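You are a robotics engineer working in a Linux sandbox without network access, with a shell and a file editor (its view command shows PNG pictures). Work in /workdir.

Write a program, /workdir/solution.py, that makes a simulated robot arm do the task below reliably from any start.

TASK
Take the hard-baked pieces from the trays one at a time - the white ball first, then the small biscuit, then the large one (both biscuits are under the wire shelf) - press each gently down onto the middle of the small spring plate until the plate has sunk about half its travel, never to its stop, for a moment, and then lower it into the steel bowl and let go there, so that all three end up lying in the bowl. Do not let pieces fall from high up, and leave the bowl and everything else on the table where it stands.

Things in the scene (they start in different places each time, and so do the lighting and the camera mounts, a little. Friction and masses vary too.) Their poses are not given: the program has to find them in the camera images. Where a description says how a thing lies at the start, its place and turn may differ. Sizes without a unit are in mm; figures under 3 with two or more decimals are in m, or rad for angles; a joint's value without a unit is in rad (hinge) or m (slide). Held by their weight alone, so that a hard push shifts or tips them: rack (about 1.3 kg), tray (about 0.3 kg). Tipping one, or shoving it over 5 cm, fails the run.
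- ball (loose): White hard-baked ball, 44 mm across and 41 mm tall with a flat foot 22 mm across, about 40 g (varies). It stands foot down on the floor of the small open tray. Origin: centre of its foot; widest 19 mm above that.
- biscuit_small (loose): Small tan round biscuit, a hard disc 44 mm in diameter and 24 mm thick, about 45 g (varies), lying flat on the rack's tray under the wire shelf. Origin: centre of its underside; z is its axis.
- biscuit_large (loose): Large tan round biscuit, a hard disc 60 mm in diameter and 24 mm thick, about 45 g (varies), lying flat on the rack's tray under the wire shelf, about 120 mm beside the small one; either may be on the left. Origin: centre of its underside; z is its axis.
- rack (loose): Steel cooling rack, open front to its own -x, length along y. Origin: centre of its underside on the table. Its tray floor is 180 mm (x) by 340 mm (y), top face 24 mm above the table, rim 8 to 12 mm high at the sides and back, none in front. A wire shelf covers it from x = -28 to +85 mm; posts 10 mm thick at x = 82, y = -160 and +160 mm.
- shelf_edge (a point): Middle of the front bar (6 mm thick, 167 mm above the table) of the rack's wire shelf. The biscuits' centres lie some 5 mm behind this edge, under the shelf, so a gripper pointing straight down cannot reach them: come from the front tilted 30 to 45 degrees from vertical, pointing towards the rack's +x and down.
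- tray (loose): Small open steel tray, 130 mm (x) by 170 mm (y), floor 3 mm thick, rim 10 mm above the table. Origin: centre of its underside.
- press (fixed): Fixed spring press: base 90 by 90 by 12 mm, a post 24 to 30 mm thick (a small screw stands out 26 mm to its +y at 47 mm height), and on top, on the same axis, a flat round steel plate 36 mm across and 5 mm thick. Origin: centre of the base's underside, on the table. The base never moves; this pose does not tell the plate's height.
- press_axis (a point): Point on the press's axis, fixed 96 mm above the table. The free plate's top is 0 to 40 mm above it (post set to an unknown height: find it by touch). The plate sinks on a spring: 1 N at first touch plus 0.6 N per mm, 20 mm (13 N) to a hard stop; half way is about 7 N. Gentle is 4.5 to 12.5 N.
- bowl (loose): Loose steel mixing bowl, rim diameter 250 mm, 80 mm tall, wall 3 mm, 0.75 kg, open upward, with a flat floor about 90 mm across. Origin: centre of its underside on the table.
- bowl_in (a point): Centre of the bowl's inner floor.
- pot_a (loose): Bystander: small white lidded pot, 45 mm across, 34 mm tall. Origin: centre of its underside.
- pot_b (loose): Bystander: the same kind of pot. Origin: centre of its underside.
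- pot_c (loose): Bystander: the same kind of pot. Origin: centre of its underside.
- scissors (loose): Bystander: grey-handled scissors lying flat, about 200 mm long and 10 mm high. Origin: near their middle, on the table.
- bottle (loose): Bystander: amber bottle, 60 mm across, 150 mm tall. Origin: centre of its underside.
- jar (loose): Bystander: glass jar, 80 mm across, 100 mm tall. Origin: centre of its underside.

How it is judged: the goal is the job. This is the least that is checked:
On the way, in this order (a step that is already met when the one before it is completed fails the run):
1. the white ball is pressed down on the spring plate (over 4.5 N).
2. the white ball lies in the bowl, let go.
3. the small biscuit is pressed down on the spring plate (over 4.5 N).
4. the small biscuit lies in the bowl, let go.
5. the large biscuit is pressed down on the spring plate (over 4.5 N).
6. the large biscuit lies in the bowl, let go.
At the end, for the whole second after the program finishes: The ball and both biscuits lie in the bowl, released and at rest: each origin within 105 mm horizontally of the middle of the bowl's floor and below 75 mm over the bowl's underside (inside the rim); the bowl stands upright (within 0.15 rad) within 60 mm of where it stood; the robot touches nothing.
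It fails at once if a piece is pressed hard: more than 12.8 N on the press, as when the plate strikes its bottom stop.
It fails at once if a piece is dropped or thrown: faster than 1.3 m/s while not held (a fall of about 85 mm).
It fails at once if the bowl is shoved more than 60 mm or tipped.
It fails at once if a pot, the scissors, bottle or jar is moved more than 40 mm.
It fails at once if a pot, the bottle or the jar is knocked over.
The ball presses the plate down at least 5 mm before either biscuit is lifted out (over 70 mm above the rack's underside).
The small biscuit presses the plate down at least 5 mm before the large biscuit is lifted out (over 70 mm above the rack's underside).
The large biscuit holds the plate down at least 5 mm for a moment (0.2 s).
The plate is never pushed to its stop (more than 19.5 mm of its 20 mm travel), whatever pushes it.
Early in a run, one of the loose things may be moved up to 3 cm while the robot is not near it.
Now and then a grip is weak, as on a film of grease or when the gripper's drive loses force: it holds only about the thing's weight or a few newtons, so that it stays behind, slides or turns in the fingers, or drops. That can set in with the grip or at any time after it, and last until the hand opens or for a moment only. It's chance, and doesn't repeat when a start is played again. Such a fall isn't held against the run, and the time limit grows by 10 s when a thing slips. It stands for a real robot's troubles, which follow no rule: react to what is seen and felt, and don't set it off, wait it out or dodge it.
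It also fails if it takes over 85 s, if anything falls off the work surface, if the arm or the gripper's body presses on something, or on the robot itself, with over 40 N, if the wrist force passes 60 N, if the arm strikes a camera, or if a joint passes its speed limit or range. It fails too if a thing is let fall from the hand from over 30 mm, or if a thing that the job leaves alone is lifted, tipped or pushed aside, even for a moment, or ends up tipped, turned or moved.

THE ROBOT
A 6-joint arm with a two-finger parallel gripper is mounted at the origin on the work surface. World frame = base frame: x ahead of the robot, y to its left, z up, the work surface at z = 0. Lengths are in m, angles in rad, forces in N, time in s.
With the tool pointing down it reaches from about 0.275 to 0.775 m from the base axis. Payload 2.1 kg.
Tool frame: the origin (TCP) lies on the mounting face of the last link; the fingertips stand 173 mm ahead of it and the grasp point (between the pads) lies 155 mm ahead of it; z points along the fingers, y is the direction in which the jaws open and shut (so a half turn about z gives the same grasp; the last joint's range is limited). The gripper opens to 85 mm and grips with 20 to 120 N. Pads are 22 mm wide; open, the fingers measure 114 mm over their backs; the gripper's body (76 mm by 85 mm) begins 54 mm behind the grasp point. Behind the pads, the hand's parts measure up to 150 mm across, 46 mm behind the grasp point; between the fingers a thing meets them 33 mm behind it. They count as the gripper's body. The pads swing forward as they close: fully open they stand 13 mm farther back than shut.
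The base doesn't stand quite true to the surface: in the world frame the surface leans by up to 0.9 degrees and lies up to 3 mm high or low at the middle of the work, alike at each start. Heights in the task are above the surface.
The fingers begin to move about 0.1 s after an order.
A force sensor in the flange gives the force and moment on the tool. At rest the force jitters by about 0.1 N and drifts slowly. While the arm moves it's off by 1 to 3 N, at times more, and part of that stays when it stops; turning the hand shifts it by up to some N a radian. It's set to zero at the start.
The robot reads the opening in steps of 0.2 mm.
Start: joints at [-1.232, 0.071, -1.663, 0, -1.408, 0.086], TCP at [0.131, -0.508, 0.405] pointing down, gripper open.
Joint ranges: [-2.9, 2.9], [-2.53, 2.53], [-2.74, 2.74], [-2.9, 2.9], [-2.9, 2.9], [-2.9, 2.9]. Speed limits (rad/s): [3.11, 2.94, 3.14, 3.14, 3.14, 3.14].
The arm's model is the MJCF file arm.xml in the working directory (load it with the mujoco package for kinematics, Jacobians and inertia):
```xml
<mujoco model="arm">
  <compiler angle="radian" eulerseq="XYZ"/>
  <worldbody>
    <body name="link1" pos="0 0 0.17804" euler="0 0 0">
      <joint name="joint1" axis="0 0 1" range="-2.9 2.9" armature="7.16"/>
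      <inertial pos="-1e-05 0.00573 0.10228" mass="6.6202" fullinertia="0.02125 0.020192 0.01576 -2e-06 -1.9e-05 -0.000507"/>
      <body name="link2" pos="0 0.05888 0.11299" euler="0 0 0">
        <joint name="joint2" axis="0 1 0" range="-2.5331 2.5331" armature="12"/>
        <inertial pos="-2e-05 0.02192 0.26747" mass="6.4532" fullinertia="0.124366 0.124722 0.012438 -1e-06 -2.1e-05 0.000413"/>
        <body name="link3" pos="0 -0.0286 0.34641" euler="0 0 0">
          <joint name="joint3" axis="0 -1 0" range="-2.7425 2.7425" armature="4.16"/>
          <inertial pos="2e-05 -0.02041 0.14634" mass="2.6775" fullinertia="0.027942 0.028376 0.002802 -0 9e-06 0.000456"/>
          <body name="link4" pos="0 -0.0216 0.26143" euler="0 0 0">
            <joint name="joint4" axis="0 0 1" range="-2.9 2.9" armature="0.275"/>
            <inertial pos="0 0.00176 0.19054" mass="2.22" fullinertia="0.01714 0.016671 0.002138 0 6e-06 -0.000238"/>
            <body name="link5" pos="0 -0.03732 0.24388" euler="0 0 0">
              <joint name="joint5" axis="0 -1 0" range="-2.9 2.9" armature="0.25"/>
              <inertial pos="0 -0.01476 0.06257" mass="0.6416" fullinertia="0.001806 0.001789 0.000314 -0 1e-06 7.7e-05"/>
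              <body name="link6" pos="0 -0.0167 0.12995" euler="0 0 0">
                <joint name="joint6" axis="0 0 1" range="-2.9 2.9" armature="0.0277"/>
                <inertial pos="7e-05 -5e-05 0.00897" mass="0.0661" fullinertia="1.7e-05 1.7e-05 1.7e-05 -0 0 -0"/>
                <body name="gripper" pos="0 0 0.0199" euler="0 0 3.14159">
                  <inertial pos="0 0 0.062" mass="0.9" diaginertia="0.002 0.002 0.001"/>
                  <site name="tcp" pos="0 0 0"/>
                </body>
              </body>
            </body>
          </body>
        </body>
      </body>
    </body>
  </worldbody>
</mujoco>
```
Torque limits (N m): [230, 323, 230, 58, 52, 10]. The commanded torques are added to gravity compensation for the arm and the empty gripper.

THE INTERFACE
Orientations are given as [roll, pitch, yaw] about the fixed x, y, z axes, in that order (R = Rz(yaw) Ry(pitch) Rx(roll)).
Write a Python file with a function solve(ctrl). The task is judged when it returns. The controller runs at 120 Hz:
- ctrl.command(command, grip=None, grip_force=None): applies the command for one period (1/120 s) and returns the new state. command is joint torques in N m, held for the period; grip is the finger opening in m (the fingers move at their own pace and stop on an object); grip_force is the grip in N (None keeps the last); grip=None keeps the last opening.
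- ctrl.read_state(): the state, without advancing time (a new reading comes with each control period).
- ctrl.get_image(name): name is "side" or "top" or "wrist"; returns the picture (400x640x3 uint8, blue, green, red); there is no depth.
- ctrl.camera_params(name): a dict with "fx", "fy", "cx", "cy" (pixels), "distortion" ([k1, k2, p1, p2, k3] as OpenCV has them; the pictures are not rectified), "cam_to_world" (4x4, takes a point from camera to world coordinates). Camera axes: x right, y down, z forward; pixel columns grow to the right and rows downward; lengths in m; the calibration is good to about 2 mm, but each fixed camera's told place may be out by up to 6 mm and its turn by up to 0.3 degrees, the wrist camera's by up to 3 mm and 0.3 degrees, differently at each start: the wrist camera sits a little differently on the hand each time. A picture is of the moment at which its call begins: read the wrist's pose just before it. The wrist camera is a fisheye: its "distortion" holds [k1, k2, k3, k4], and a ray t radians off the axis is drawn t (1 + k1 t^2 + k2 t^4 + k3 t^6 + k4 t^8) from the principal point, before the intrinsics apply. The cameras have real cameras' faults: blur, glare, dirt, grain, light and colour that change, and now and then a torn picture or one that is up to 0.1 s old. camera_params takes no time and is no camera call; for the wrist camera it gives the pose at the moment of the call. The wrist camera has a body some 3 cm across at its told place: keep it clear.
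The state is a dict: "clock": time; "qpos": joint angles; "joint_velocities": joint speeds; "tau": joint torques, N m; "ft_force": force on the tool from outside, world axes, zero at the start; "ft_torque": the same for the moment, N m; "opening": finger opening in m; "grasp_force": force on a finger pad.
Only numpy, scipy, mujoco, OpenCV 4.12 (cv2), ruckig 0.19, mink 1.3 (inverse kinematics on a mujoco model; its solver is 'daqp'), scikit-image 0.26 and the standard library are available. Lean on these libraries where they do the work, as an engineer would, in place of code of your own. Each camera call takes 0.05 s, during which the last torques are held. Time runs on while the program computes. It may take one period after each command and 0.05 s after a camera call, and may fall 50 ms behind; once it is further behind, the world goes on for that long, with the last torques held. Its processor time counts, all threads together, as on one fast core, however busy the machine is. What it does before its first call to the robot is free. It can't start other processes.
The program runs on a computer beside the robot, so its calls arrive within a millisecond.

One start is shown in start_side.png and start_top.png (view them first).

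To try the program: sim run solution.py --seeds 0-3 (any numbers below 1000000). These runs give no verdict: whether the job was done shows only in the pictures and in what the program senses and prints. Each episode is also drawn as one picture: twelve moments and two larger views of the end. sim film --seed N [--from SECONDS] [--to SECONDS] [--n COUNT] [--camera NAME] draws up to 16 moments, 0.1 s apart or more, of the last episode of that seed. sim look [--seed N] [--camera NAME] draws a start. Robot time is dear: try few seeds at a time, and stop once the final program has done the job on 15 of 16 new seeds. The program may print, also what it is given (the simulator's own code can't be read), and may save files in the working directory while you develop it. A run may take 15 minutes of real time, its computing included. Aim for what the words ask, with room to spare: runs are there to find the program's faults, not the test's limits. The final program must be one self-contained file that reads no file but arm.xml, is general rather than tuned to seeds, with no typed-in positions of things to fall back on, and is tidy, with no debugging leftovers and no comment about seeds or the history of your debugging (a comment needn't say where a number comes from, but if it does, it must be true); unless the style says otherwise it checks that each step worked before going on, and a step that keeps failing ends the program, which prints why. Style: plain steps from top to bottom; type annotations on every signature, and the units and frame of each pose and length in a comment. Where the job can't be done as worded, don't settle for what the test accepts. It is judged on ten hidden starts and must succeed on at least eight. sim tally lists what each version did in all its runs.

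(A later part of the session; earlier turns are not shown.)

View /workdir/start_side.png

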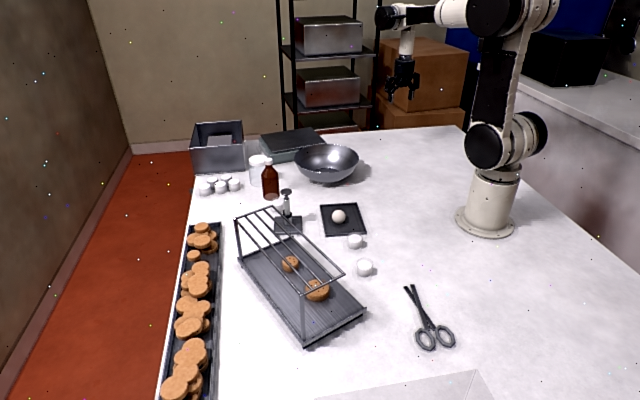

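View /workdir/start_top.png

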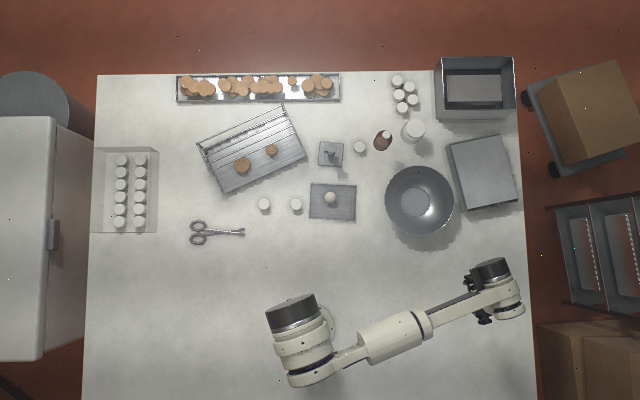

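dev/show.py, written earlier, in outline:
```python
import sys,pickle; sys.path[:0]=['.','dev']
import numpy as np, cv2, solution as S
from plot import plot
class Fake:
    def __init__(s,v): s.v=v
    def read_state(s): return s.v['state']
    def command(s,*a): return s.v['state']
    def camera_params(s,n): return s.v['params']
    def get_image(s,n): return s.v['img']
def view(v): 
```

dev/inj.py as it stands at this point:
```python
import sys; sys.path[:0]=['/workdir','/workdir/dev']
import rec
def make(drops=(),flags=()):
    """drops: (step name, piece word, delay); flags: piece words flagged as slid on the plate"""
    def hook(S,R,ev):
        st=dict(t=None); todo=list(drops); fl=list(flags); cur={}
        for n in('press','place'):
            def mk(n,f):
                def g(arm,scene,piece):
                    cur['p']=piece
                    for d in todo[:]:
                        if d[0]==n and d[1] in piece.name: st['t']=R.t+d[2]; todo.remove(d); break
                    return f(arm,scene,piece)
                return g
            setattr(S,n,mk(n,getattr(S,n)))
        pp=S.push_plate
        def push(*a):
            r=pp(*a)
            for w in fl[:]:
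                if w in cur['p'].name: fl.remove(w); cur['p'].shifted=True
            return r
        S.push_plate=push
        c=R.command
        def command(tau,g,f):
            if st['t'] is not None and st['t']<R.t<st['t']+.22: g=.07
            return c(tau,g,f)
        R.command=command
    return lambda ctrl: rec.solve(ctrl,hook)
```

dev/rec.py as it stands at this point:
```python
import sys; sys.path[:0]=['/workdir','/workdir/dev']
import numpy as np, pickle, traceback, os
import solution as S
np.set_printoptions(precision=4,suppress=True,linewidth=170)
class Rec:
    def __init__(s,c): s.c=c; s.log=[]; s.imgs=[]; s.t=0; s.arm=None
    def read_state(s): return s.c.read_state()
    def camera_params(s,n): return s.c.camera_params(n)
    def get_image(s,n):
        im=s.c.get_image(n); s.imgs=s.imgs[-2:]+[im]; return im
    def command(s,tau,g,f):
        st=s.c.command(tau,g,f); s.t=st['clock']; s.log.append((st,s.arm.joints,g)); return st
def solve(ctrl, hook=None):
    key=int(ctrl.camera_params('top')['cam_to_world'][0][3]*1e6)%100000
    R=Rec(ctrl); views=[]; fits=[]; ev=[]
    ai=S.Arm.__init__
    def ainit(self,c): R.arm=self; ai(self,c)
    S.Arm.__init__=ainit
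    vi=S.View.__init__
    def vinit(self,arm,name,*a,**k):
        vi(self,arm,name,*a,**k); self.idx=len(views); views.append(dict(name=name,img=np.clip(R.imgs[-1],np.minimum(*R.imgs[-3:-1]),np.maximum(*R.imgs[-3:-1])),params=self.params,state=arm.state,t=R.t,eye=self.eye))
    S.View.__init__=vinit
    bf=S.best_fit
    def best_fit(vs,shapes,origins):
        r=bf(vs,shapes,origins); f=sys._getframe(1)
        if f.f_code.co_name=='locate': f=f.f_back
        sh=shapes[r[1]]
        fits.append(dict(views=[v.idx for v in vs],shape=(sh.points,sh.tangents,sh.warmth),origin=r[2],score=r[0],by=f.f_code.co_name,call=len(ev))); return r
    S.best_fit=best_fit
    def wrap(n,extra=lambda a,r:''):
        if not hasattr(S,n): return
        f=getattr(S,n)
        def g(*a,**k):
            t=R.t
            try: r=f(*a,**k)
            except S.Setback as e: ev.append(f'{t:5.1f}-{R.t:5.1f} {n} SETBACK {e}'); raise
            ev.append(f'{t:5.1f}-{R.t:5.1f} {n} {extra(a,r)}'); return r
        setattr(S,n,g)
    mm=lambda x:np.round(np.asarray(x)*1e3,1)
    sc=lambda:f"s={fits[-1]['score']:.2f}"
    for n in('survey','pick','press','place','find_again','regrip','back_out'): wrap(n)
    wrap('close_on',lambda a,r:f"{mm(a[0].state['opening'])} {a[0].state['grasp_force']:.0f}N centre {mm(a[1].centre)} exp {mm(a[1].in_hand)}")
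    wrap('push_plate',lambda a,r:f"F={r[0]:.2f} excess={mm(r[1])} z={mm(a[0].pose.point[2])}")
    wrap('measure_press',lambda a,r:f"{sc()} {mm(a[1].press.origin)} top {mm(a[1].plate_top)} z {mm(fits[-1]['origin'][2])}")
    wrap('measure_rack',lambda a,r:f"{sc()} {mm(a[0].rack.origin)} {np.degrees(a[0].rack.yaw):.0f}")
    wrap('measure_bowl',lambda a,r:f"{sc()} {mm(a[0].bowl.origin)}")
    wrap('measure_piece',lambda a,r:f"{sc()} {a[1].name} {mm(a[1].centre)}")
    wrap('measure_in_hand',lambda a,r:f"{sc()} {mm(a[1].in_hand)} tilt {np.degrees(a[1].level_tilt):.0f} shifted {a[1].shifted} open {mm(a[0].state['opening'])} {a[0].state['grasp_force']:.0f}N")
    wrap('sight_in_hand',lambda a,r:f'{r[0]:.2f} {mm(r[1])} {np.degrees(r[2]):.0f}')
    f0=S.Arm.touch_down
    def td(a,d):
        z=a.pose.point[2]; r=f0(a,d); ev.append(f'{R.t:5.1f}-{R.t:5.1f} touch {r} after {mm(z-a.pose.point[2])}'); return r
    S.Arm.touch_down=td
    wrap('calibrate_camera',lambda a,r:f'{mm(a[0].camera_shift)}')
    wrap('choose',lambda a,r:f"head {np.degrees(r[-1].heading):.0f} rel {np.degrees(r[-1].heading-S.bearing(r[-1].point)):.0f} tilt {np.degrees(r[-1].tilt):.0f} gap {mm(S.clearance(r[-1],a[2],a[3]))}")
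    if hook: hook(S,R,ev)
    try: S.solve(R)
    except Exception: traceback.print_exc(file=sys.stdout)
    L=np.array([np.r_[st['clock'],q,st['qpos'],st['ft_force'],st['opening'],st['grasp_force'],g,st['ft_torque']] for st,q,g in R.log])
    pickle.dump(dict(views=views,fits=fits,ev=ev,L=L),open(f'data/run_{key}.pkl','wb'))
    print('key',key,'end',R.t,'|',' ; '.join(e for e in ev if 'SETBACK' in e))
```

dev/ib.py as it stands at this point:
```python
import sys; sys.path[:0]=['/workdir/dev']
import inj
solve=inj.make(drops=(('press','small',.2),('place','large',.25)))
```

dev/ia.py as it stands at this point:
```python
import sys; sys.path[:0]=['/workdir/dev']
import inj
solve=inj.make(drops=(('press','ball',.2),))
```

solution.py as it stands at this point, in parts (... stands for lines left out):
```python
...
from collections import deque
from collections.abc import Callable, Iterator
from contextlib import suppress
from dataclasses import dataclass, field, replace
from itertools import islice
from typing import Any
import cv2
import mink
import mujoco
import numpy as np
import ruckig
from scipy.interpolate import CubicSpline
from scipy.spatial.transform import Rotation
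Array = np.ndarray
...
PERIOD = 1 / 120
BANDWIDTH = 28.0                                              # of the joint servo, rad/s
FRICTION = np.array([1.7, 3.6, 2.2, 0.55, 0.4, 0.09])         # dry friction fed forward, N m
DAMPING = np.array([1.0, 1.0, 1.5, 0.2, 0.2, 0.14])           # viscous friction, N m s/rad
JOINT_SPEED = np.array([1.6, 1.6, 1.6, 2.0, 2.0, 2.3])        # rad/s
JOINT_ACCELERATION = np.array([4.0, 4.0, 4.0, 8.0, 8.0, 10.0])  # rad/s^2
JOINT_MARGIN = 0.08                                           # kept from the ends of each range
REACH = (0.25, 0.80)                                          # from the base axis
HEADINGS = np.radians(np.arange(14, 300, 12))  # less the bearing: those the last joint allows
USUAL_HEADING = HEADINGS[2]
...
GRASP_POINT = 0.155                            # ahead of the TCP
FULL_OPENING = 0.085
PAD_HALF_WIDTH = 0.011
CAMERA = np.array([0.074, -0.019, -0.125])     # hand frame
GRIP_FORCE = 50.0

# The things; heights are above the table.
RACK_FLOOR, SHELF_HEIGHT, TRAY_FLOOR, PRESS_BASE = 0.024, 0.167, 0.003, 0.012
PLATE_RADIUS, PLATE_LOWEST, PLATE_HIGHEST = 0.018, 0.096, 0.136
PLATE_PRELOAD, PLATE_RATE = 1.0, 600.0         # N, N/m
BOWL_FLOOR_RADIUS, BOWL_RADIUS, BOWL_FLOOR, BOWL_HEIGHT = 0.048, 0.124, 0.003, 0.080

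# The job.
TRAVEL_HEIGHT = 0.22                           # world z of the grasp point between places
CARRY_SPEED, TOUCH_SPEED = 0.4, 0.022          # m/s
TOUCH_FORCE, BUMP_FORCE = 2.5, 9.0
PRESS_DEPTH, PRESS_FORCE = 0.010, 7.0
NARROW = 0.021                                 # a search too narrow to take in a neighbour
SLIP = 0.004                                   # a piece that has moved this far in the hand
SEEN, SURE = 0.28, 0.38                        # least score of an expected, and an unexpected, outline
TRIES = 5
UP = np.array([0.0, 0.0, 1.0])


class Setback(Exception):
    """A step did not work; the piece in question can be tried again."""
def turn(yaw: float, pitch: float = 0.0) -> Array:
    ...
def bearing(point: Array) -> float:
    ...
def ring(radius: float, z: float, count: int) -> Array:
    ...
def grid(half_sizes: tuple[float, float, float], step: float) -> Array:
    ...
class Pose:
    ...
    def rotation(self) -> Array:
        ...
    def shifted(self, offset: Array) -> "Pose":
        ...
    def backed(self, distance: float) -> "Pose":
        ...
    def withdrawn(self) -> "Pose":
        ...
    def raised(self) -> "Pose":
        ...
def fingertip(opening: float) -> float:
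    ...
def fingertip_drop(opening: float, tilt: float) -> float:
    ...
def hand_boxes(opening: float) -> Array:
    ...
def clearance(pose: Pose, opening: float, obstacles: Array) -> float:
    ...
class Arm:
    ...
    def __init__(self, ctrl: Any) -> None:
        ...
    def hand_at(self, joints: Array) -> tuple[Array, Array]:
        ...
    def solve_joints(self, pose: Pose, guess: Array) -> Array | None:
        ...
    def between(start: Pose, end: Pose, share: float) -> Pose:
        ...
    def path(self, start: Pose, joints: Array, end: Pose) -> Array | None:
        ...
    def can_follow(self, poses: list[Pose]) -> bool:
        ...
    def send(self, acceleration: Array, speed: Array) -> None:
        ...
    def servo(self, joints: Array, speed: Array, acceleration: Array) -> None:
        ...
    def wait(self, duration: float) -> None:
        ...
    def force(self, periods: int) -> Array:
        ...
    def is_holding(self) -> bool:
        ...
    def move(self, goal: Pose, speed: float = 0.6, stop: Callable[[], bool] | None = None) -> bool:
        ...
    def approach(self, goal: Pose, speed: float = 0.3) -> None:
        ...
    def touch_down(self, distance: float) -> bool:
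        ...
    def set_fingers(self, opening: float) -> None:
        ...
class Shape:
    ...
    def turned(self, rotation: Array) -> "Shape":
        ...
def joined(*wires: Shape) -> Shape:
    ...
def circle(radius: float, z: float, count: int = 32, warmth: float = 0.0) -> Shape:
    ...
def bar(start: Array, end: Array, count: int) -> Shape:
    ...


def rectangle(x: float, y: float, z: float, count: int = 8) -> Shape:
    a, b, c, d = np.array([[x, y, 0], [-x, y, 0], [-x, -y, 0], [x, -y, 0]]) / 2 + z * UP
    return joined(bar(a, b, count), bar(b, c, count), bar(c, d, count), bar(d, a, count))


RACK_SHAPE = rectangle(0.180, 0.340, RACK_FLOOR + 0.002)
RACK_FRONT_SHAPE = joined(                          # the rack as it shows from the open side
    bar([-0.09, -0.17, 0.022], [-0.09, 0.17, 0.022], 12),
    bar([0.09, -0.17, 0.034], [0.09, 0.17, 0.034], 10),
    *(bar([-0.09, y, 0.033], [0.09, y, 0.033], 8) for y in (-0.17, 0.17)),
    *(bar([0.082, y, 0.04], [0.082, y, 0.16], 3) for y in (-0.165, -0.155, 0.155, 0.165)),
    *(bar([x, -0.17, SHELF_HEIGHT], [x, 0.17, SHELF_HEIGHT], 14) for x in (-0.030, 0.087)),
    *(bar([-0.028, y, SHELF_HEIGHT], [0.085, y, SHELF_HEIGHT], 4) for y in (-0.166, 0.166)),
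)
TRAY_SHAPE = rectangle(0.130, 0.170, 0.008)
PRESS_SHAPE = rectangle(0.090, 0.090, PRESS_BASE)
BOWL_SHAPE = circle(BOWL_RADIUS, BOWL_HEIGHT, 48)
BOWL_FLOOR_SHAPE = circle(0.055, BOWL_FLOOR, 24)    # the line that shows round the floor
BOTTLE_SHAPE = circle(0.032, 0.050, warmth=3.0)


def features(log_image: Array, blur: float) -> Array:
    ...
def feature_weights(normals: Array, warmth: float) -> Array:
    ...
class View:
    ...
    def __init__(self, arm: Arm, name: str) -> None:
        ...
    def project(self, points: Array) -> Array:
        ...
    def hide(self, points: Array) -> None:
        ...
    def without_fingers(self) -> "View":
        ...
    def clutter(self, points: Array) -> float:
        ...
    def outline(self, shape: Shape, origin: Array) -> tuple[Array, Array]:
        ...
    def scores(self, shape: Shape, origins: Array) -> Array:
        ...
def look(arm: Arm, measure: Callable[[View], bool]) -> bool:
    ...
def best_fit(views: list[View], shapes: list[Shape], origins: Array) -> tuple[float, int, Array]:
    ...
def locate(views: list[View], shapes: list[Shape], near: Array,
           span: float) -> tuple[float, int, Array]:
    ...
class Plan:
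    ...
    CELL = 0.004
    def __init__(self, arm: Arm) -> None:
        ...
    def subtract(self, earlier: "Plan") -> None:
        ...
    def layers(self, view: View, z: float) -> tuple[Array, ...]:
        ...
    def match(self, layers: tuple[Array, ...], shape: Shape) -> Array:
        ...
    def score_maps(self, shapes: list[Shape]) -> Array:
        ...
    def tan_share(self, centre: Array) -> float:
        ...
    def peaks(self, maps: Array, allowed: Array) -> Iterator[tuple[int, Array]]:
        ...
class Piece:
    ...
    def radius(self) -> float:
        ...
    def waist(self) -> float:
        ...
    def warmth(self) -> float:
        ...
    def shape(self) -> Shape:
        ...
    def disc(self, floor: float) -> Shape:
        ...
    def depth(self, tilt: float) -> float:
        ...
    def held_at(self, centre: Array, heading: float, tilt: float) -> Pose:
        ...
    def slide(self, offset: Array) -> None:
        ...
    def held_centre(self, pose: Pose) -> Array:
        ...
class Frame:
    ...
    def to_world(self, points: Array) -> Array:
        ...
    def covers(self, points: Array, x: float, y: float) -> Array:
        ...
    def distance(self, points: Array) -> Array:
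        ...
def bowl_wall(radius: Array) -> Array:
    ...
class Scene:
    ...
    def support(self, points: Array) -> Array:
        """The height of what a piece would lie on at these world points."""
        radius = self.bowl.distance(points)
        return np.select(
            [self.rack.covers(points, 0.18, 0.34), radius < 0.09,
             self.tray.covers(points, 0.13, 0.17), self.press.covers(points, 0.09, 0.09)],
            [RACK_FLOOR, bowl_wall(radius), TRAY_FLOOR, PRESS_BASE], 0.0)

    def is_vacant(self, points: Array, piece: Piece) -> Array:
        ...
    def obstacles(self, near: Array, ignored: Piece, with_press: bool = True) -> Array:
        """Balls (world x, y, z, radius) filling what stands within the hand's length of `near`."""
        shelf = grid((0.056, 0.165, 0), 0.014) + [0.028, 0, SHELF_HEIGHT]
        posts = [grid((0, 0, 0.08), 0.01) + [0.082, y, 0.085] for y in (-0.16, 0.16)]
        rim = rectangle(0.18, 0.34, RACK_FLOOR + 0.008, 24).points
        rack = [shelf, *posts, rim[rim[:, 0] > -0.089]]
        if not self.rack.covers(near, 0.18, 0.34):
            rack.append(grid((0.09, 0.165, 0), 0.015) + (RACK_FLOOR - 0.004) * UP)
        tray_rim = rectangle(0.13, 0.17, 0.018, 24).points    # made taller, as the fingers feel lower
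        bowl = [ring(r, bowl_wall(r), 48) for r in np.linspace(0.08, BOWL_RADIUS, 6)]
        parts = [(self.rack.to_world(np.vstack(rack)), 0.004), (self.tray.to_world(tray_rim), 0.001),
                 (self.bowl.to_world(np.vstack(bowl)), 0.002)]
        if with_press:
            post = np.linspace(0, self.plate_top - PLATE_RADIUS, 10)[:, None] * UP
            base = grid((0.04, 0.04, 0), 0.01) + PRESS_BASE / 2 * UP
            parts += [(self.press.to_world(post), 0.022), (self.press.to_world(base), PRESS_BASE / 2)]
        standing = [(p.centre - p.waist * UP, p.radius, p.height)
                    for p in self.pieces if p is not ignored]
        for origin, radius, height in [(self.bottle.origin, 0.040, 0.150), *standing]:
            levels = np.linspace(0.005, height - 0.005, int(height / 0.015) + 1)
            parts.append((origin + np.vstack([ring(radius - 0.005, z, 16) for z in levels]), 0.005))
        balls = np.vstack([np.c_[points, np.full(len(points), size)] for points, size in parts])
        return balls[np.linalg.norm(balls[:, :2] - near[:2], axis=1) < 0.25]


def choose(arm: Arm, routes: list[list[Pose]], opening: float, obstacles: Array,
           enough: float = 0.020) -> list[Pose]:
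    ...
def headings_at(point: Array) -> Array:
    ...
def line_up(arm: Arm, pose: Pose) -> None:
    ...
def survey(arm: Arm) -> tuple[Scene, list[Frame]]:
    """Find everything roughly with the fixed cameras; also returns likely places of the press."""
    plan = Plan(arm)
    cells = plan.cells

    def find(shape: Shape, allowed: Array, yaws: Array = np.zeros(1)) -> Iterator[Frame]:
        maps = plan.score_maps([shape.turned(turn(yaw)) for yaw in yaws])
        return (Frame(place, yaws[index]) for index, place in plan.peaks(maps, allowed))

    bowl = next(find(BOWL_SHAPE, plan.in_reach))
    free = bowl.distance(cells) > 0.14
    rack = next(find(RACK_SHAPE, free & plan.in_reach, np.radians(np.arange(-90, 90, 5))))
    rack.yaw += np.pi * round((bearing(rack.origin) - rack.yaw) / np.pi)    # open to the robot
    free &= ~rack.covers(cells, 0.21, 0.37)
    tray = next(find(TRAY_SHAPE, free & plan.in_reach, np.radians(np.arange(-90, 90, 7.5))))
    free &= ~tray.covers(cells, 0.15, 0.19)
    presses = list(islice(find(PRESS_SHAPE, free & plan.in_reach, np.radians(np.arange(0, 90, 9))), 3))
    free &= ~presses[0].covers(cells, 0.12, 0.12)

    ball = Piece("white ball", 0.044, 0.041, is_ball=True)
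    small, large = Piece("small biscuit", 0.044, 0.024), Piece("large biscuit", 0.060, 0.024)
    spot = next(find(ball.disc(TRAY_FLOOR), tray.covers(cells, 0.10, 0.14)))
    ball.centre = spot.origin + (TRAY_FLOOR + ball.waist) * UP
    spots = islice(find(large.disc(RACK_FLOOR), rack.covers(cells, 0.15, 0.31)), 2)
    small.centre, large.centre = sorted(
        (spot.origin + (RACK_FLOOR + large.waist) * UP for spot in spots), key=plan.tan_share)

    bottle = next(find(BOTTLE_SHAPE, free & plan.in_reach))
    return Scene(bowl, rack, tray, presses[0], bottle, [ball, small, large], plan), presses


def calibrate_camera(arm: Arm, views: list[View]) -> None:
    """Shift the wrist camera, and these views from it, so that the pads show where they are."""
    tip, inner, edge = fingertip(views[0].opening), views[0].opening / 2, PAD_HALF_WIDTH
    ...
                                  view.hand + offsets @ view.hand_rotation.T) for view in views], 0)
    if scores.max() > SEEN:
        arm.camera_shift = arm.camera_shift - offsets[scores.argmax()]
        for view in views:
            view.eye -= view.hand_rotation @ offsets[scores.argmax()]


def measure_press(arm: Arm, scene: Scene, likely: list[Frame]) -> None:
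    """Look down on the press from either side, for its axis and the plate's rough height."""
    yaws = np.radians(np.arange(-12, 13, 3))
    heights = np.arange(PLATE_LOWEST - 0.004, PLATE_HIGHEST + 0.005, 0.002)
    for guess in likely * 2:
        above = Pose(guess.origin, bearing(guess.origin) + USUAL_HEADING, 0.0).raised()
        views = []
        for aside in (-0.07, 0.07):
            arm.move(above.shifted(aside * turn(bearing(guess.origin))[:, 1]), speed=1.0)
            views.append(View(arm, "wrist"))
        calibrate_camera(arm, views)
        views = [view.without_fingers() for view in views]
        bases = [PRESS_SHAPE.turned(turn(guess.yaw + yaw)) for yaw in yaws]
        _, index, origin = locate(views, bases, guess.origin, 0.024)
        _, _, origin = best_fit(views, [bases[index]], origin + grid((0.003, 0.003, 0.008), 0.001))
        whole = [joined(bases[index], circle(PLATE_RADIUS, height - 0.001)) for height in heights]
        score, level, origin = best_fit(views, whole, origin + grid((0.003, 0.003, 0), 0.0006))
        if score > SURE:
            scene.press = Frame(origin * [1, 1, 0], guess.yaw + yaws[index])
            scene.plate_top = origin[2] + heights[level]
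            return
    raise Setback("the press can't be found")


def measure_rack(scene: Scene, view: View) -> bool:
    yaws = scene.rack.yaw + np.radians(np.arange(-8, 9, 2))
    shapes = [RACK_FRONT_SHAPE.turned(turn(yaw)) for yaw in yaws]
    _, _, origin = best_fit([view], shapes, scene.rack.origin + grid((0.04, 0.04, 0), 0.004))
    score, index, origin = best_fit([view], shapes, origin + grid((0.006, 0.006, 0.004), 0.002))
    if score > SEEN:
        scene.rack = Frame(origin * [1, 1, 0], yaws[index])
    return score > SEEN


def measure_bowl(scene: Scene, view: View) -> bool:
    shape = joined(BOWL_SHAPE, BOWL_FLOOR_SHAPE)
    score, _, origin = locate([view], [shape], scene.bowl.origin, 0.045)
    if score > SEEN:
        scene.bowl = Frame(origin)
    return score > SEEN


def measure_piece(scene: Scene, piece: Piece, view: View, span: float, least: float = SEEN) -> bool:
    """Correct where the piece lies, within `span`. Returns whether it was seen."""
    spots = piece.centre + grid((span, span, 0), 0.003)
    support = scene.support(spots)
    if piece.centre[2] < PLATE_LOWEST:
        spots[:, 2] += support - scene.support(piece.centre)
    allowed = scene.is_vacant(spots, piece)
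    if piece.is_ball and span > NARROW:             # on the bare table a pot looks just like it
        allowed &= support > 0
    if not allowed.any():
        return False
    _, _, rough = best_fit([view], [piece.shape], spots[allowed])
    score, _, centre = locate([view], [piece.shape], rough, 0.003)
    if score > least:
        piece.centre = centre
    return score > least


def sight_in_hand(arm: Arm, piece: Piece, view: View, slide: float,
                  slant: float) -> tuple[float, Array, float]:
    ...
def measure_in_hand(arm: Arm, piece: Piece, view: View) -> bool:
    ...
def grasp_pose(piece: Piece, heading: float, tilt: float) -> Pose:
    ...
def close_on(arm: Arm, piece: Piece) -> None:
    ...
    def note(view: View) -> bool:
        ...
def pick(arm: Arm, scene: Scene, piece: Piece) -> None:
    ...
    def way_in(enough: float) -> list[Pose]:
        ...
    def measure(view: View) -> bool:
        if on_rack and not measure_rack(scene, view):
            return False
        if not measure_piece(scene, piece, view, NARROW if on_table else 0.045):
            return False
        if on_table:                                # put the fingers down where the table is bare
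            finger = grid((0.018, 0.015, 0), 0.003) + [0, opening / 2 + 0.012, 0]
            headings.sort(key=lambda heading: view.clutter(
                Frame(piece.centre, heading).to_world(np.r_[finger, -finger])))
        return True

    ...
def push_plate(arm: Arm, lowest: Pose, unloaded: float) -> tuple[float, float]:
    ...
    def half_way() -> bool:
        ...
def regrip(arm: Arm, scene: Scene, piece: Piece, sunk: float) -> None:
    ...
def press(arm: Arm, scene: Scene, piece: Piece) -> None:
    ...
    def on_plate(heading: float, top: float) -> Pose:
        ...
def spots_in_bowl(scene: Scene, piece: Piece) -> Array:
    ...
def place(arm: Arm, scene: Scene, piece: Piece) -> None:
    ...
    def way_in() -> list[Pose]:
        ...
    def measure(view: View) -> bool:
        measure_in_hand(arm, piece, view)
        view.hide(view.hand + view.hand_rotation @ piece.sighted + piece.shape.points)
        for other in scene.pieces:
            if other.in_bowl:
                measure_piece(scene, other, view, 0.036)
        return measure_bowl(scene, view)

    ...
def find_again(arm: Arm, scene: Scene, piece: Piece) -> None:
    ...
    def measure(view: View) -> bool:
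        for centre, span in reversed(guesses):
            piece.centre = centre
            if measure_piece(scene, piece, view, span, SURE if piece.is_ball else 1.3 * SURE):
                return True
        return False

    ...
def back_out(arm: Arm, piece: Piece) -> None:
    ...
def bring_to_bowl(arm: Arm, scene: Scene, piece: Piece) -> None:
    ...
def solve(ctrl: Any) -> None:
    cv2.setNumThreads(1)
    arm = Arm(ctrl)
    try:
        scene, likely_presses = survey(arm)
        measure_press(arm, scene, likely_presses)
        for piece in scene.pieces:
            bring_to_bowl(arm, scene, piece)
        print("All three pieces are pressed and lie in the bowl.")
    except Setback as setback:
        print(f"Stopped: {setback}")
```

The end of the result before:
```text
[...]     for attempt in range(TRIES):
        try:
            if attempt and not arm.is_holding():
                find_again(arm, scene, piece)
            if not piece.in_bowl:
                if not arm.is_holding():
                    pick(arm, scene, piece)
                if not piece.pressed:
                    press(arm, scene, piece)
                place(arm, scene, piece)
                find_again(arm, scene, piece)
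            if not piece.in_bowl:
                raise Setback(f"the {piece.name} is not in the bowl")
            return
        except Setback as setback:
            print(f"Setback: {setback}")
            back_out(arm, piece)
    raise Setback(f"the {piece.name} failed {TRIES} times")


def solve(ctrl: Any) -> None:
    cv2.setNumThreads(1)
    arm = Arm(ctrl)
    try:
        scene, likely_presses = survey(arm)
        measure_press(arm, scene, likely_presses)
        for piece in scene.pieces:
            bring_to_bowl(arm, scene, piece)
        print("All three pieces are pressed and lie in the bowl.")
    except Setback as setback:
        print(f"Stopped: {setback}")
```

```bash
cd /workdir; python - <<'E'
s=open('solution.py').read()
def rep(a,b,n=1):
    global s
    assert s.count(a)>=1,a
    s=s.replace(a,b)
def cut(a,b,new=''):
    global s
    i=s.index(a); j=s.index(b,i); s=s[:i]+new+s[j:]
cut("def measure_rack","def measure_piece",'''def measure_frame(frame: Frame, shape: Shape, view: View, is_round: bool = False) -> bool:
    """Correct where the rack, tray or bowl stands. Returns whether it was seen."""
    yaws = frame.yaw + np.radians([0] if is_round else np.arange(-10, 11, 2))
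    shapes = [shape.turned(turn(yaw)) for yaw in yaws]
    _, _, origin = best_fit([view], shapes, frame.origin + grid((0.044, 0.044, 0), 0.004))
    score, index, origin = best_fit([view], shapes, origin + grid((0.0045, 0.0045, 0.003), 0.0015))
    if score > SEEN:
        frame.origin, frame.yaw = origin * [1, 1, 0], yaws[index]
    return score > SEEN


''')
rep("not measure_rack(scene, view):\n            return False\n","not measure_frame(scene.rack, RACK_FRONT_SHAPE, view):\n            return False\n        if scene.tray.covers(piece.centre, *TRAY_SIZE):\n            measure_frame(scene.tray, TRAY_SHAPE, view)\n")
rep("return measure_bowl(scene, view)","return measure_frame(scene.bowl, joined(BOWL_SHAPE, BOWL_FLOOR_SHAPE), view, is_round=True)")
rep("RACK_FLOOR, SHELF_HEIGHT, TRAY","RACK_SIZE, TRAY_SIZE, PRESS_SIZE = (0.18, 0.34), (0.13, 0.17), (0.09, 0.09)    # own x and y\nRACK_FLOOR, SHELF_HEIGHT, TRAY")
for a,b in (("0.180, 0.340,","*RACK_SIZE,"),("0.130, 0.170,","*TRAY_SIZE,"),("0.090, 0.090,","*PRESS_SIZE,"),(", 0.18, 0.34)",", *RACK_SIZE)"),("(0.18, 0.34, ","(*RACK_SIZE, "),(", 0.13, 0.17)",", *TRAY_SIZE)"),("(0.13, 0.17, ","(*TRAY_SIZE, "),(", 0.09, 0.09)",", *PRESS_SIZE)")): rep(a,b)
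open('solution.py','w').write(s)
s=open('dev/rec.py').read()
rep("    wrap('choose'","    wrap('measure_frame',lambda a,r:f'{sc()} {mm(a[0].origin)} {np.degrees(a[0].yaw):.0f}')\n    wrap('choose'")
open('dev/rec.py','w').write(s)
E
cat > dev/t7.py <<'E'
import sys; sys.path[:0]=['.','dev']
from show import *
from solution import *
rng=np.random.default_rng(0)
yaws = np.radians(np.arange(-12, 13, 3)); heights = np.arange(PLATE_LOWEST - 0.004, PLATE_HIGHEST + 0.005, 0.002)
for k in (94795,89932,95097,54768,75474,69415):
    D=load(k); views=[view(D['views'][i]).without_fingers() for i in(2,3)]; f=[f for f in D['fits'] if f['by']=='measure_press'][-1]; out=[]
    while len(out)<40:
        o=f['origin']*[1,1,0]+np.r_[rng.uniform(-.22,.05),rng.uniform(-.2,.2),0]; y=rng.uniform(0,1.57)
        if np.linalg.norm(o-f['origin'])<.09: continue
        bases=[PRESS_SHAPE.turned(turn(y+a)) for a in yaws]; _,i,o=locate(views,bases,o,.024); _,_,o=best_fit(views,[bases[i]],o+grid((.003,.003,.008),.001))
        out.append(best_fit(views,[joined(bases[i],circle(PLATE_RADIUS,h)) for h in heights],o+grid((.003,.003,0),.0006))[0])
    print(k,round(f['score'],2),np.sort(out)[-4:].round(2))
E
python dev/t7.py; sed -n 320,700p solution.py
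```

```text
94795 0.68 [0.28 0.29 0.34 0.38]
89932 0.63 [0.22 0.28 0.29 0.37]
95097 0.56 [0.21 0.22 0.22 0.36]
54768 0.63 [0.28 0.3  0.32 0.37]
75474 0.61 [0.23 0.23 0.24 0.26]
69415 0.66 [0.21 0.21 0.24 0.31]
    return Shape(np.vstack([w.points for w in wires]), np.vstack([w.tangents for w in wires]))


def circle(radius: float, z: float, count: int = 32, warmth: float = 0.0) -> Shape:
    return Shape(ring(radius, z, count), np.cross(UP, ring(1.0, 0.0, count)), warmth)


def bar(start: Array, end: Array, count: int) -> Shape:
    direction = np.subtract(end, start) / np.linalg.norm(np.subtract(end, start))
    return Shape(np.linspace(start, end, count + 2)[1:-1], np.tile(direction, (count, 1)))


def rectangle(x: float, y: float, z: float, count: int = 8) -> Shape:
    a, b, c, d = np.array([[x, y, 0], [-x, y, 0], [-x, -y, 0], [x, -y, 0]]) / 2 + z * UP
    return joined(bar(a, b, count), bar(b, c, count), bar(c, d, count), bar(d, a, count))


RACK_SHAPE = rectangle(*RACK_SIZE, RACK_FLOOR + 0.002)
RACK_FRONT_SHAPE = joined(                          # the rack as it shows from the open side
    bar([-0.09, -0.17, 0.022], [-0.09, 0.17, 0.022], 12),
    bar([0.09, -0.17, 0.034], [0.09, 0.17, 0.034], 10),
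    *(bar([-0.09, y, 0.033], [0.09, y, 0.033], 8) for y in (-0.17, 0.17)),
    *(bar([0.082, y, 0.04], [0.082, y, 0.16], 3) for y in (-0.165, -0.155, 0.155, 0.165)),
    *(bar([x, -0.17, SHELF_HEIGHT], [x, 0.17, SHELF_HEIGHT], 14) for x in (-0.030, 0.087)),
    *(bar([-0.028, y, SHELF_HEIGHT], [0.085, y, SHELF_HEIGHT], 4) for y in (-0.166, 0.166)),
)
TRAY_SHAPE = rectangle(*TRAY_SIZE, 0.008)
PRESS_SHAPE = rectangle(*PRESS_SIZE, PRESS_BASE)
BOWL_SHAPE = circle(BOWL_RADIUS, BOWL_HEIGHT, 48)
BOWL_FLOOR_SHAPE = circle(0.055, BOWL_FLOOR, 24)    # the line that shows round the floor
BOTTLE_SHAPE = circle(0.032, 0.050, warmth=3.0)


def features(log_image: Array, blur: float) -> Array:
    """Per pixel: the edge's direction as a doubled angle, then the slope of yellowness.

    Both level off with contrast, so that a match counts alike in any light.
    """
    smooth = cv2.GaussianBlur(log_image, (0, 0), 0.8)
    blue, green, red = cv2.split(smooth)
    grey, warm = (blue + green + red) / 3, cv2.GaussianBlur(red - blue, (0, 0), 1.0)
    gx, gy, wx, wy = (cv2.Sobel(layer, -1, dx, 1 - dx, scale=1 / 8)
                      for layer in (grey, warm) for dx in (1, 0))
    power, warm_size = gx * gx + gy * gy + 0.015 ** 2, np.sqrt(wx * wx + wy * wy + 0.02 ** 2)
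    layers = [(gx * gx - gy * gy) / power, 2 * gx * gy / power, wx / warm_size, wy / warm_size]
    return cv2.GaussianBlur(cv2.merge(layers), (0, 0), blur)


def feature_weights(normals: Array, warmth: float) -> Array:
    """What the features look like on an outline with these outward normals (column, row)."""
    x, y = (normals / (np.linalg.norm(normals, axis=1, keepdims=True) + 1e-9)).T
    return np.c_[x * x - y * y, 2 * x * y, -warmth * x, -warmth * y] / (1 + warmth) / len(x)


class View:
    """One picture with its calibration."""

    def __init__(self, arm: Arm, name: str) -> None:
        arm.wait(0.1)                                      # a picture may be 0.1 s old
        self.params = arm.ctrl.camera_params(name)
        self.fisheye = name == "wrist"
        self.hand, self.hand_rotation = arm.hand_at(arm.state["qpos"])
        a, b, c = (arm.ctrl.get_image(name) for _ in range(3))      # their median drops a bad one
        picture = np.clip(a, np.minimum(b, c), np.maximum(b, c)).astype(np.float32)
        self.log_image = cv2.log(picture + float(0.1 * np.median(picture[::8, ::8]) + 2))
        self.features = features(self.log_image, 1.0)
        self.opening = arm.state["opening"]
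        pose = np.array(self.params["cam_to_world"])
        self.eye, self.rotation = pose[:3, 3], pose[:3, :3]          # the camera's pose, world
        if self.fisheye:
            self.eye += self.hand_rotation @ arm.camera_shift

    def project(self, points: Array) -> Array:
        """World points to pixels (column, row)."""
        k = self.params["distortion"]
        x, y, z = np.moveaxis((points - self.eye) @ self.rotation, -1, 0).astype(np.float32)
        if self.fisheye:
            radius = np.hypot(x, y) + 1e-9
            angle = np.arctan2(radius, z)
            scale = angle * np.polyval(np.float32([*k[::-1], 1]), angle * angle) / radius
            u, v = x * scale, y * scale
        else:
            x, y = x / z, y / z
            r2 = np.minimum(x * x + y * y, 1.5)
            scale = np.polyval(np.float32([k[4], k[1], k[0], 1]), r2)
            u = x * scale + 2 * k[2] * x * y + k[3] * (r2 + 2 * x * x)
            v = y * scale + 2 * k[3] * x * y + k[2] * (r2 + 2 * y * y)
        return np.stack([u * self.params["fx"] + self.params["cx"],
                         v * self.params["fy"] + self.params["cy"]], -1).astype(np.float32)

    def hide(self, points: Array) -> None:
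        """Leave the convex hull of these world points out of all matches."""
        hull = cv2.convexHull(self.project(points)).round().astype(np.int32)
        cv2.fillConvexPoly(self.features, hull, (0, 0, 0, 0))

    def without_fingers(self) -> "View":
        for box in hand_boxes(self.opening)[:2]:
            corners = np.array(np.meshgrid(*box.T)).reshape(3, -1).T
            self.hide(self.hand + corners @ self.hand_rotation.T)
        return self

    def clutter(self, points: Array) -> float:
        """How much edge shows at these world points."""
        samples = cv2.remap(self.features, self.project(points[None]), None, cv2.INTER_LINEAR)
        return float(np.hypot(samples[..., 0], samples[..., 1]).mean())

    def outline(self, shape: Shape, origin: Array) -> tuple[Array, Array]:
        """The points of the shape that show as edges from here, and their feature weights."""
        points, tangents = shape.points, shape.tangents
        if tangents is None:
            pixels = self.project(origin + points)
            hull = cv2.convexHull(pixels, returnPoints=False).ravel()
            hull = np.r_[hull, hull[0]]
            arc = np.r_[0, np.linalg.norm(np.diff(pixels[hull], axis=0), axis=1).cumsum()]
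            even = np.linspace(0, arc[-1], 36, endpoint=False)
            points = np.stack([np.interp(even, arc, axis) for axis in points[hull].T], -1)
            tangents = np.roll(points, -1, 0) - np.roll(points, 1, 0)
        along = self.project(origin + points + 0.01 * tangents) - self.project(origin + points)
        return points, feature_weights(np.c_[along[:, 1], -along[:, 0]], shape.warmth)

    def scores(self, shape: Shape, origins: Array) -> Array:
        """How well the shape fits, from 0 to 1, at each of these nearby origins."""
        points, weights = self.outline(shape, origins.mean(0))
        samples = cv2.remap(self.features, self.project(origins[:, None] + points), None,
                            cv2.INTER_LINEAR)
        return samples.reshape(len(origins), -1) @ weights.ravel()


def look(arm: Arm, measure: Callable[[View], bool]) -> bool:
    """Take wrist pictures until the measurement works in one. Returns whether it did."""
    return any(measure(View(arm, "wrist").without_fingers()) for _ in range(3))


def best_fit(views: list[View], shapes: list[Shape], origins: Array) -> tuple[float, int, Array]:
    """The score, the shape's index and the origin that fit the views best."""
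    scores = np.array([np.mean([view.scores(shape, origins) for view in views], 0)
                       for shape in shapes])
    index, spot = np.unravel_index(scores.argmax(), scores.shape)
    return float(scores[index, spot]), int(index), origins[spot]


def locate(views: list[View], shapes: list[Shape], near: Array,
           span: float) -> tuple[float, int, Array]:
    """Search a level square round `near`, first coarsely and then finely."""
    _, _, rough = best_fit(views, shapes, near + grid((span, span, 0), 0.003))
    return best_fit(views, shapes, rough + grid((0.003, 0.003, 0), 0.0006))


class Plan:
    """The fixed cameras' pictures laid out on the table, to search all of it at once."""
    CELL = 0.004

    def __init__(self, arm: Arm) -> None:
        self.views = [View(arm, "top"), View(arm, "side")]
        x, y = np.meshgrid(np.arange(0, REACH[1] + 0.1, self.CELL),
                           np.arange(-REACH[1], REACH[1], self.CELL))
        self.cells = np.dstack([x, y, np.zeros_like(x)])   # world, on the table
        self.in_reach = (np.hypot(x, y) > REACH[0]) & (np.hypot(x, y) < REACH[1])

    def subtract(self, earlier: "Plan") -> None:
        """Keep only what has changed."""
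        for view, old in zip(self.views, earlier.views):
            view.log_image = view.log_image - old.log_image

    def layers(self, view: View, z: float) -> tuple[Array, ...]:
        laid_out = cv2.remap(view.log_image, view.project(self.cells + z * UP), None,
                             cv2.INTER_LINEAR, borderMode=cv2.BORDER_REPLICATE)
        return cv2.split(features(laid_out, 0.7))

    def match(self, layers: tuple[Array, ...], shape: Shape) -> Array:
        """The score of a flat shape at every cell; all four quarters of it have to show."""
        weights = feature_weights(np.cross(shape.tangents, UP)[:, :2], shape.warmth)
        shifts = np.round(shape.points[:, :2] / self.CELL).astype(int)
        border, (rows, columns) = int(np.abs(shifts).max()), layers[0].shape
        padded = [np.pad(layer, border) for layer in layers[:4 if shape.warmth else 2]]
        total = np.zeros((rows, columns), np.float32)
        for quarter in np.array_split(np.arange(len(shifts)), 4):
            part = np.zeros_like(total)
            for (column, row), weight in zip(shifts[quarter] + border, weights[quarter]):
                for layer, factor in zip(padded, weight):
                    cv2.scaleAdd(layer[row:row + rows, column:column + columns], factor, part, part)
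            total += np.sqrt(np.maximum(4 * part + 0.1, 0))
        return (total / 4) ** 2 - 0.1

    def score_maps(self, shapes: list[Shape]) -> Array:
        """One map for each flat shape. The side camera may disagree by a cell or two."""
        top, side = (self.layers(view, shapes[0].points[0, 2]) for view in self.views)
        slack = np.ones((5, 5), np.uint8)
        return np.array([self.match(top, shape) + cv2.dilate(self.match(side, shape), slack)
                         for shape in shapes]) / 2

    def tan_share(self, centre: Array) -> float:
        """How much of the top picture round a biscuit at this world point has its colour."""
        offsets, top = grid((0.045, 0.045, 0), 0.003), self.views[0]
        colours = cv2.remap(top.log_image, top.project(centre + offsets[None]), None,
                            cv2.INTER_LINEAR)[0]
        warmth = colours[:, 2] - colours[:, 0]
        return float(np.mean(warmth > np.mean(np.percentile(warmth, [20, 95]))))

    def peaks(self, maps: Array, allowed: Array) -> Iterator[tuple[int, Array]]:
        """The map's index and the place of each separate match, best first."""
        best = np.where(allowed, maps.max(0), -1)
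        while best.max() > -1:
            cell = np.unravel_index(best.argmax(), best.shape)
            yield int(maps[:, cell[0], cell[1]].argmax()), self.cells[cell]
            best[np.linalg.norm(self.cells - self.cells[cell], axis=-1) < 0.05] = -1


# ---------------------------------------------------------------- the scene

@dataclass
class Piece:
    name: str
    diameter: float
    height: float
    is_ball: bool = False
    centre: Array = field(default_factory=lambda: np.zeros(3))    # where it last lay, world
    in_hand: Array = field(default_factory=lambda: np.zeros(3))   # its centre, hand frame
    sighted: Array = field(default_factory=lambda: np.zeros(3))   # the same as the camera has it
    shifted: bool = False             # it has slid or turned since it was grasped
    level_tilt: float = 0.0           # the hand's tilt at which the held piece is level
    pressed: bool = False
    in_bowl: bool = False

    @property
    def radius(self) -> float:
        return self.diameter / 2

    @property
    def waist(self) -> float:
        """The height of its centre above its underside."""
        return self.height - self.radius if self.is_ball else self.height / 2

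    @property
    def warmth(self) -> float:
        return 0.5 if self.is_ball else 2.0

    @property
    def shape(self) -> Shape:
        """Its surface, standing level, about its centre."""
        r, h, bevel = self.radius, self.waist, 0.003
        if self.is_ball:
            profile = [(r * np.cos(a), r * np.sin(a)) for a in np.linspace(-np.arcsin(h / r), 1.5, 20)]
        else:
            profile = [(r - bevel, -h), (r, bevel - h), (r, h - bevel), (r - bevel, h)]
        return Shape(np.vstack([ring(radius, z, 48) for radius, z in profile]), None, self.warmth)

    def disc(self, floor: float) -> Shape:
        """Its outline from far above when it lies at this height."""
        return circle(self.radius, floor + self.waist, warmth=self.warmth)

    def depth(self, tilt: float) -> float:
        """How far its lowest point lies under its centre when it is held at this tilt."""
        slant = abs(tilt - self.level_tilt)
        return self.waist if self.is_ball else self.waist * np.cos(slant) + self.radius * np.sin(slant)

    def held_at(self, centre: Array, heading: float, tilt: float) -> Pose:
        """The pose of the hand that brings the held piece's centre to this world point."""
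        pose = Pose(centre, heading, tilt)
        return pose.shifted(-pose.rotation @ self.in_hand)

    def slide(self, offset: Array) -> None:
        """Note that it has moved by this much, hand frame."""
        self.in_hand, self.sighted, self.shifted = self.in_hand + offset, self.sighted + offset, True

    def held_centre(self, pose: Pose) -> Array:
        """The held piece's centre, world, with the hand at this pose."""
        return pose.point + pose.rotation @ self.in_hand


@dataclass
class Frame:
    """Where a thing stands: its origin on the table, world, and its turn about z."""
    origin: Array
    yaw: float = 0.0

    def to_world(self, points: Array) -> Array:
        return self.origin + points @ turn(self.yaw).T

    def covers(self, points: Array, x: float, y: float) -> Array:
        """Which world points lie over an x by y rectangle centred here."""
        local = np.abs((points - self.origin) @ turn(self.yaw))
        return (local[..., 0] < x / 2) & (local[..., 1] < y / 2)

    def distance(self, points: Array) -> Array:
        return np.linalg.norm((points - self.origin)[..., :2], axis=-1)


def bowl_wall(radius: Array) -> Array:
    """The rough height of the bowl's inside at a distance from its axis."""
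    share = np.clip((radius - BOWL_FLOOR_RADIUS) / (BOWL_RADIUS - BOWL_FLOOR_RADIUS), 0, 1)
    return BOWL_FLOOR + (BOWL_HEIGHT - BOWL_FLOOR) * (0.4 * share + 0.6 * share ** 2)


@dataclass
class Scene:
    bowl: Frame
    rack: Frame
    tray: Frame
    press: Frame
    bottle: Frame
    pieces: list[Piece]
    first_plan: Plan                               # how the table looked at the start
    plate_top: float = PLATE_HIGHEST               # world z of the free plate
    plate_felt: bool = False

    def support(self, points: Array) -> Array:
        """The height of what a piece would lie on at these world points."""
        radius = self.bowl.distance(points)
        return np.select(
            [self.rack.covers(points, *RACK_SIZE), radius < 0.09,
             self.tray.covers(points, *TRAY_SIZE), self.press.covers(points, *PRESS_SIZE)],
            [RACK_FLOOR, bowl_wall(radius), TRAY_FLOOR, PRESS_BASE], 0.0)

    def is_vacant(self, points: Array, piece: Piece) -> Array:
        """Which world points are clear of the other pieces that look like this one."""
        return np.all([(Frame(other.centre).distance(points) > 0.034) | (other.is_ball != piece.is_ball)
                       for other in self.pieces if other is not piece], axis=0)

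    def obstacles(self, near: Array, ignored: Piece, with_press: bool = True) -> Array:
        """Balls (world x, y, z, radius) filling what stands within the hand's length of `near`."""
        shelf = grid((0.056, 0.165, 0), 0.014) + [0.028, 0, SHELF_HEIGHT]
        posts = [grid((0, 0, 0.08), 0.01) + [0.082, y, 0.085] for y in (-0.16, 0.16)]
        rim = rectangle(*RACK_SIZE, RACK_FLOOR + 0.008, 24).points
        rack = [shelf, *posts, rim[rim[:, 0] > -0.089]]
        if not self.rack.covers(near, *RACK_SIZE):
            rack.append(grid((0.09, 0.165, 0), 0.015) + (RACK_FLOOR - 0.004) * UP)
        tray_rim = rectangle(*TRAY_SIZE, 0.018, 24).points    # made taller, as the fingers feel lower
        bowl = [ring(r, bowl_wall(r), 48) for r in np.linspace(0.08, BOWL_RADIUS, 6)]
        parts = [(self.rack.to_world(np.vstack(rack)), 0.004), (self.tray.to_world(tray_rim), 0.001),
                 (self.bowl.to_world(np.vstack(bowl)), 0.002)]
        if with_press:
            post = np.linspace(0, self.plate_top - PLATE_RADIUS, 10)[:, None] * UP
            base = grid((0.04, 0.04, 0), 0.01) + PRESS_BASE / 2 * UP
            parts += [(self.press.to_world(post), 0.022), (self.press.to_world(base), PRESS_BASE / 2)]
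        standing = [(p.centre - p.waist * UP, p.radius, p.height)
                    for p in self.pieces if p is not ignored]
        for origin, radius, height in [(self.bottle.origin, 0.040, 0.150), *standing]:
            levels = np.linspace(0.005, height - 0.005, int(height / 0.015) + 1)
            parts.append((origin + np.vstack([ring(radius - 0.005, z, 16) for z in levels]), 0.005))
        balls = np.vstack([np.c_[points, np.full(len(points), size)] for points, size in parts])
        return balls[np.linalg.norm(balls[:, :2] - near[:2], axis=1) < 0.25]


def choose(arm: Arm, routes: list[list[Pose]], opening: float, obstacles: Array,
           enough: float = 0.020) -> list[Pose]:
    """The first route, from above down to a place, that the arm can follow with room to spare."""
    gaps: dict[int, float] = {}
    for margin in np.linspace(enough, 0.0005, 6):
        for index, route in enumerate(routes):
            if index not in gaps:
                gaps[index] = clearance(route[-1], opening, obstacles)
                for share in (0.85, 0.7, 0.5):
                    if gaps[index] > 0:
                        pose = arm.between(route[0], route[-1], share)
                        gaps[index] = min(gaps[index], clearance(pose, opening, obstacles))
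            if gaps[index] >= margin:
                if arm.can_follow(route):
                    return route
                gaps[index] = -1.0
    raise Setback(f"there is no room for the hand at {routes[0][-1].point.round(3)}")


def headings_at(point: Array) -> Array:
    """The headings to try at a world point, the most comfortable first."""
    return bearing(point) + HEADINGS[np.argsort(np.abs(HEADINGS - USUAL_HEADING + 0.01))]


def line_up(arm: Arm, pose: Pose) -> None:
    """Go to a pose at travel height unless the hand is all but there."""
    if (np.linalg.norm(pose.point - arm.pose.point) > 0.02
            or abs(pose.heading - arm.pose.heading) + abs(pose.tilt - arm.pose.tilt) > 0.05):
        arm.move(pose)


# ---------------------------------------------------------------- measuring

def survey(arm: Arm) -> tuple[Scene, list[Frame]]:
    """Find everything roughly with the fixed cameras; also returns likely places of the press."""
    plan = Plan(arm)
    cells = plan.cells
```

```bash
cd /workdir; python - <<'E'
s=open('solution.py').read()
def rep(a,b,n=1):
    global s
    assert s.count(a)>=1,a
    s=s.replace(a,b)
def cut(a,b,new=''):
    global s
    i=s.index(a); j=s.index(b,i); s=s[:i]+new+s[j:]
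cut("SEEN, SURE =","TRIES =","SEEN, SURE = 0.28, 0.45                        # least score of an expected and of a doubtful match\n")
rep("SURE if piece.is_ball else 1.3 * SURE","0.85 * SURE if piece.is_ball else SURE")
rep("    bottle: Frame\n","    bottle: Frame | None                           # None if it is not within reach\n")
rep("        for origin, radius, height in [(self.bottle.origin, 0.040, 0.150), *standing]:","        if self.bottle:\n            standing.append((self.bottle.origin, 0.040, 0.150))\n        for origin, radius, height in standing:")
rep("    bottle = next(find(BOTTLE_SHAPE, free & plan.in_reach))\n","    amber = plan.score_maps([BOTTLE_SHAPE])\n    bottle = next((Frame(spot) for _, spot in plan.peaks(amber, free & plan.in_reach & (amber[0] > SURE))), None)\n")
rep("def features(log_image: Array, blur: float)","def features(log_image: Array, blur: float)")
open('solution.py','w').write(s)
E
mk(){ printf "import sys; sys.path[:0]=['/workdir/dev']\nimport inj\nsolve=inj.make($2)\n" > dev/$1.py; }
mk ia "drops=(('press','ball',.2),)"; mk ib "drops=(('press','large',.3),)"; mk ic "drops=(('place','ball',.15),)"
sim run dev/ia.py --seeds 9; sim run dev/ib.py --seeds 11;  sim run dev/ic.py --seeds 12; sim run dev/rec.py --seeds 13-15; ls -t data | head -6
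```

```text
seed 9: ran (74.78 s, 0.44 s of it while the program computed)
  peaks (forces smoothed over 0.04 s; joint_speed as a share of its limit): {'wrist_N': 10.29, 'joint_speed': 0.72}
  printed:
    Setback: the piece slipped in the fingers on the way
    Setback: the white ball is not seen where it was
    All three pieces are pressed and lie in the bowl.
    key 68351 end 73.3333 |  11.9- 12.8 press SETBACK the piece slipped in the fingers on the way ;  17.1- 19.4 pick SETBACK the white ball is not seen where it was
seed 9 drawn, picture: /workdir/pics/film_30_9.png
1 run
seed 11: ran (66.99 s, 0.43 s of it while the program computed)
  peaks (forces smoothed over 0.04 s; joint_speed as a share of its limit): {'wrist_N': 11.04, 'joint_speed': 0.71}
  printed:
    Setback: the piece slipped in the fingers on the way
    All three pieces are pressed and lie in the bowl.
    key 64950 end 65.5417 |  44.4- 45.2 press SETBACK the piece slipped in the fingers on the way
seed 11 drawn, picture: /workdir/pics/film_31_11.png
1 run
seed 12: ran (75.6 s, 0.53 s of it while the program computed)
  peaks (forces smoothed over 0.04 s; joint_speed as a share of its limit): {'wrist_N': 9.75, 'joint_speed': 0.72}
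  printed:
    Setback: the piece slipped in the fingers on the way
    Setback: the grip on the large biscuit does not hold
    All three pieces are pressed and lie in the bowl.
    key 77565 end 74.0333 |  16.2- 17.1 place SETBACK the piece slipped in the fingers on the way ;  50.9- 57.9 pick SETBACK the grip on the large biscuit does not hold
seed 12 drawn, picture: /workdir/pics/film_32_12.png
1 run
seed 13: ran (53.62 s, 0.4 s of it while the program computed)
  peaks (forces smoothed over 0.04 s; joint_speed as a share of its limit): {'wrist_N': 11.46, 'joint_speed': 0.71}
  printed:
    All three pieces are pressed and lie in the bowl.
    key 92273 end 52.1667 | 
seed 14: ran (64.74 s, 0.59 s of it while the program computed)
  peaks (forces smoothed over 0.04 s; joint_speed as a share of its limit): {'wrist_N': 12.06, 'joint_speed': 0.72}
  printed:
    Setback: the grip on the small biscuit does not hold
    All three pieces are pressed and lie in the bowl.
    key 89135 end 63.2917 |  22.3- 29.8 pick SETBACK the grip on the small biscuit does not hold
seed 15: ran (56.52 s, 0.39 s of it while the program computed)
  peaks (forces smoothed over 0.04 s; joint_speed as a share of its limit): {'wrist_N': 11.49, 'joint_speed': 0.71}
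  printed:
    All three pieces are pressed and lie in the bowl.
    key 65404 end 55.0667 | 
seed 13 drawn, picture: /workdir/pics/film_35_13.png
seed 14 drawn, picture: /workdir/pics/film_35_14.png
seed 15 drawn, picture: /workdir/pics/film_35_15.png
3 run
run_89135.pkl
run_65404.pkl
run_92273.pkl
run_77565.pkl
run_64950.pkl
run_68351.pkl
```

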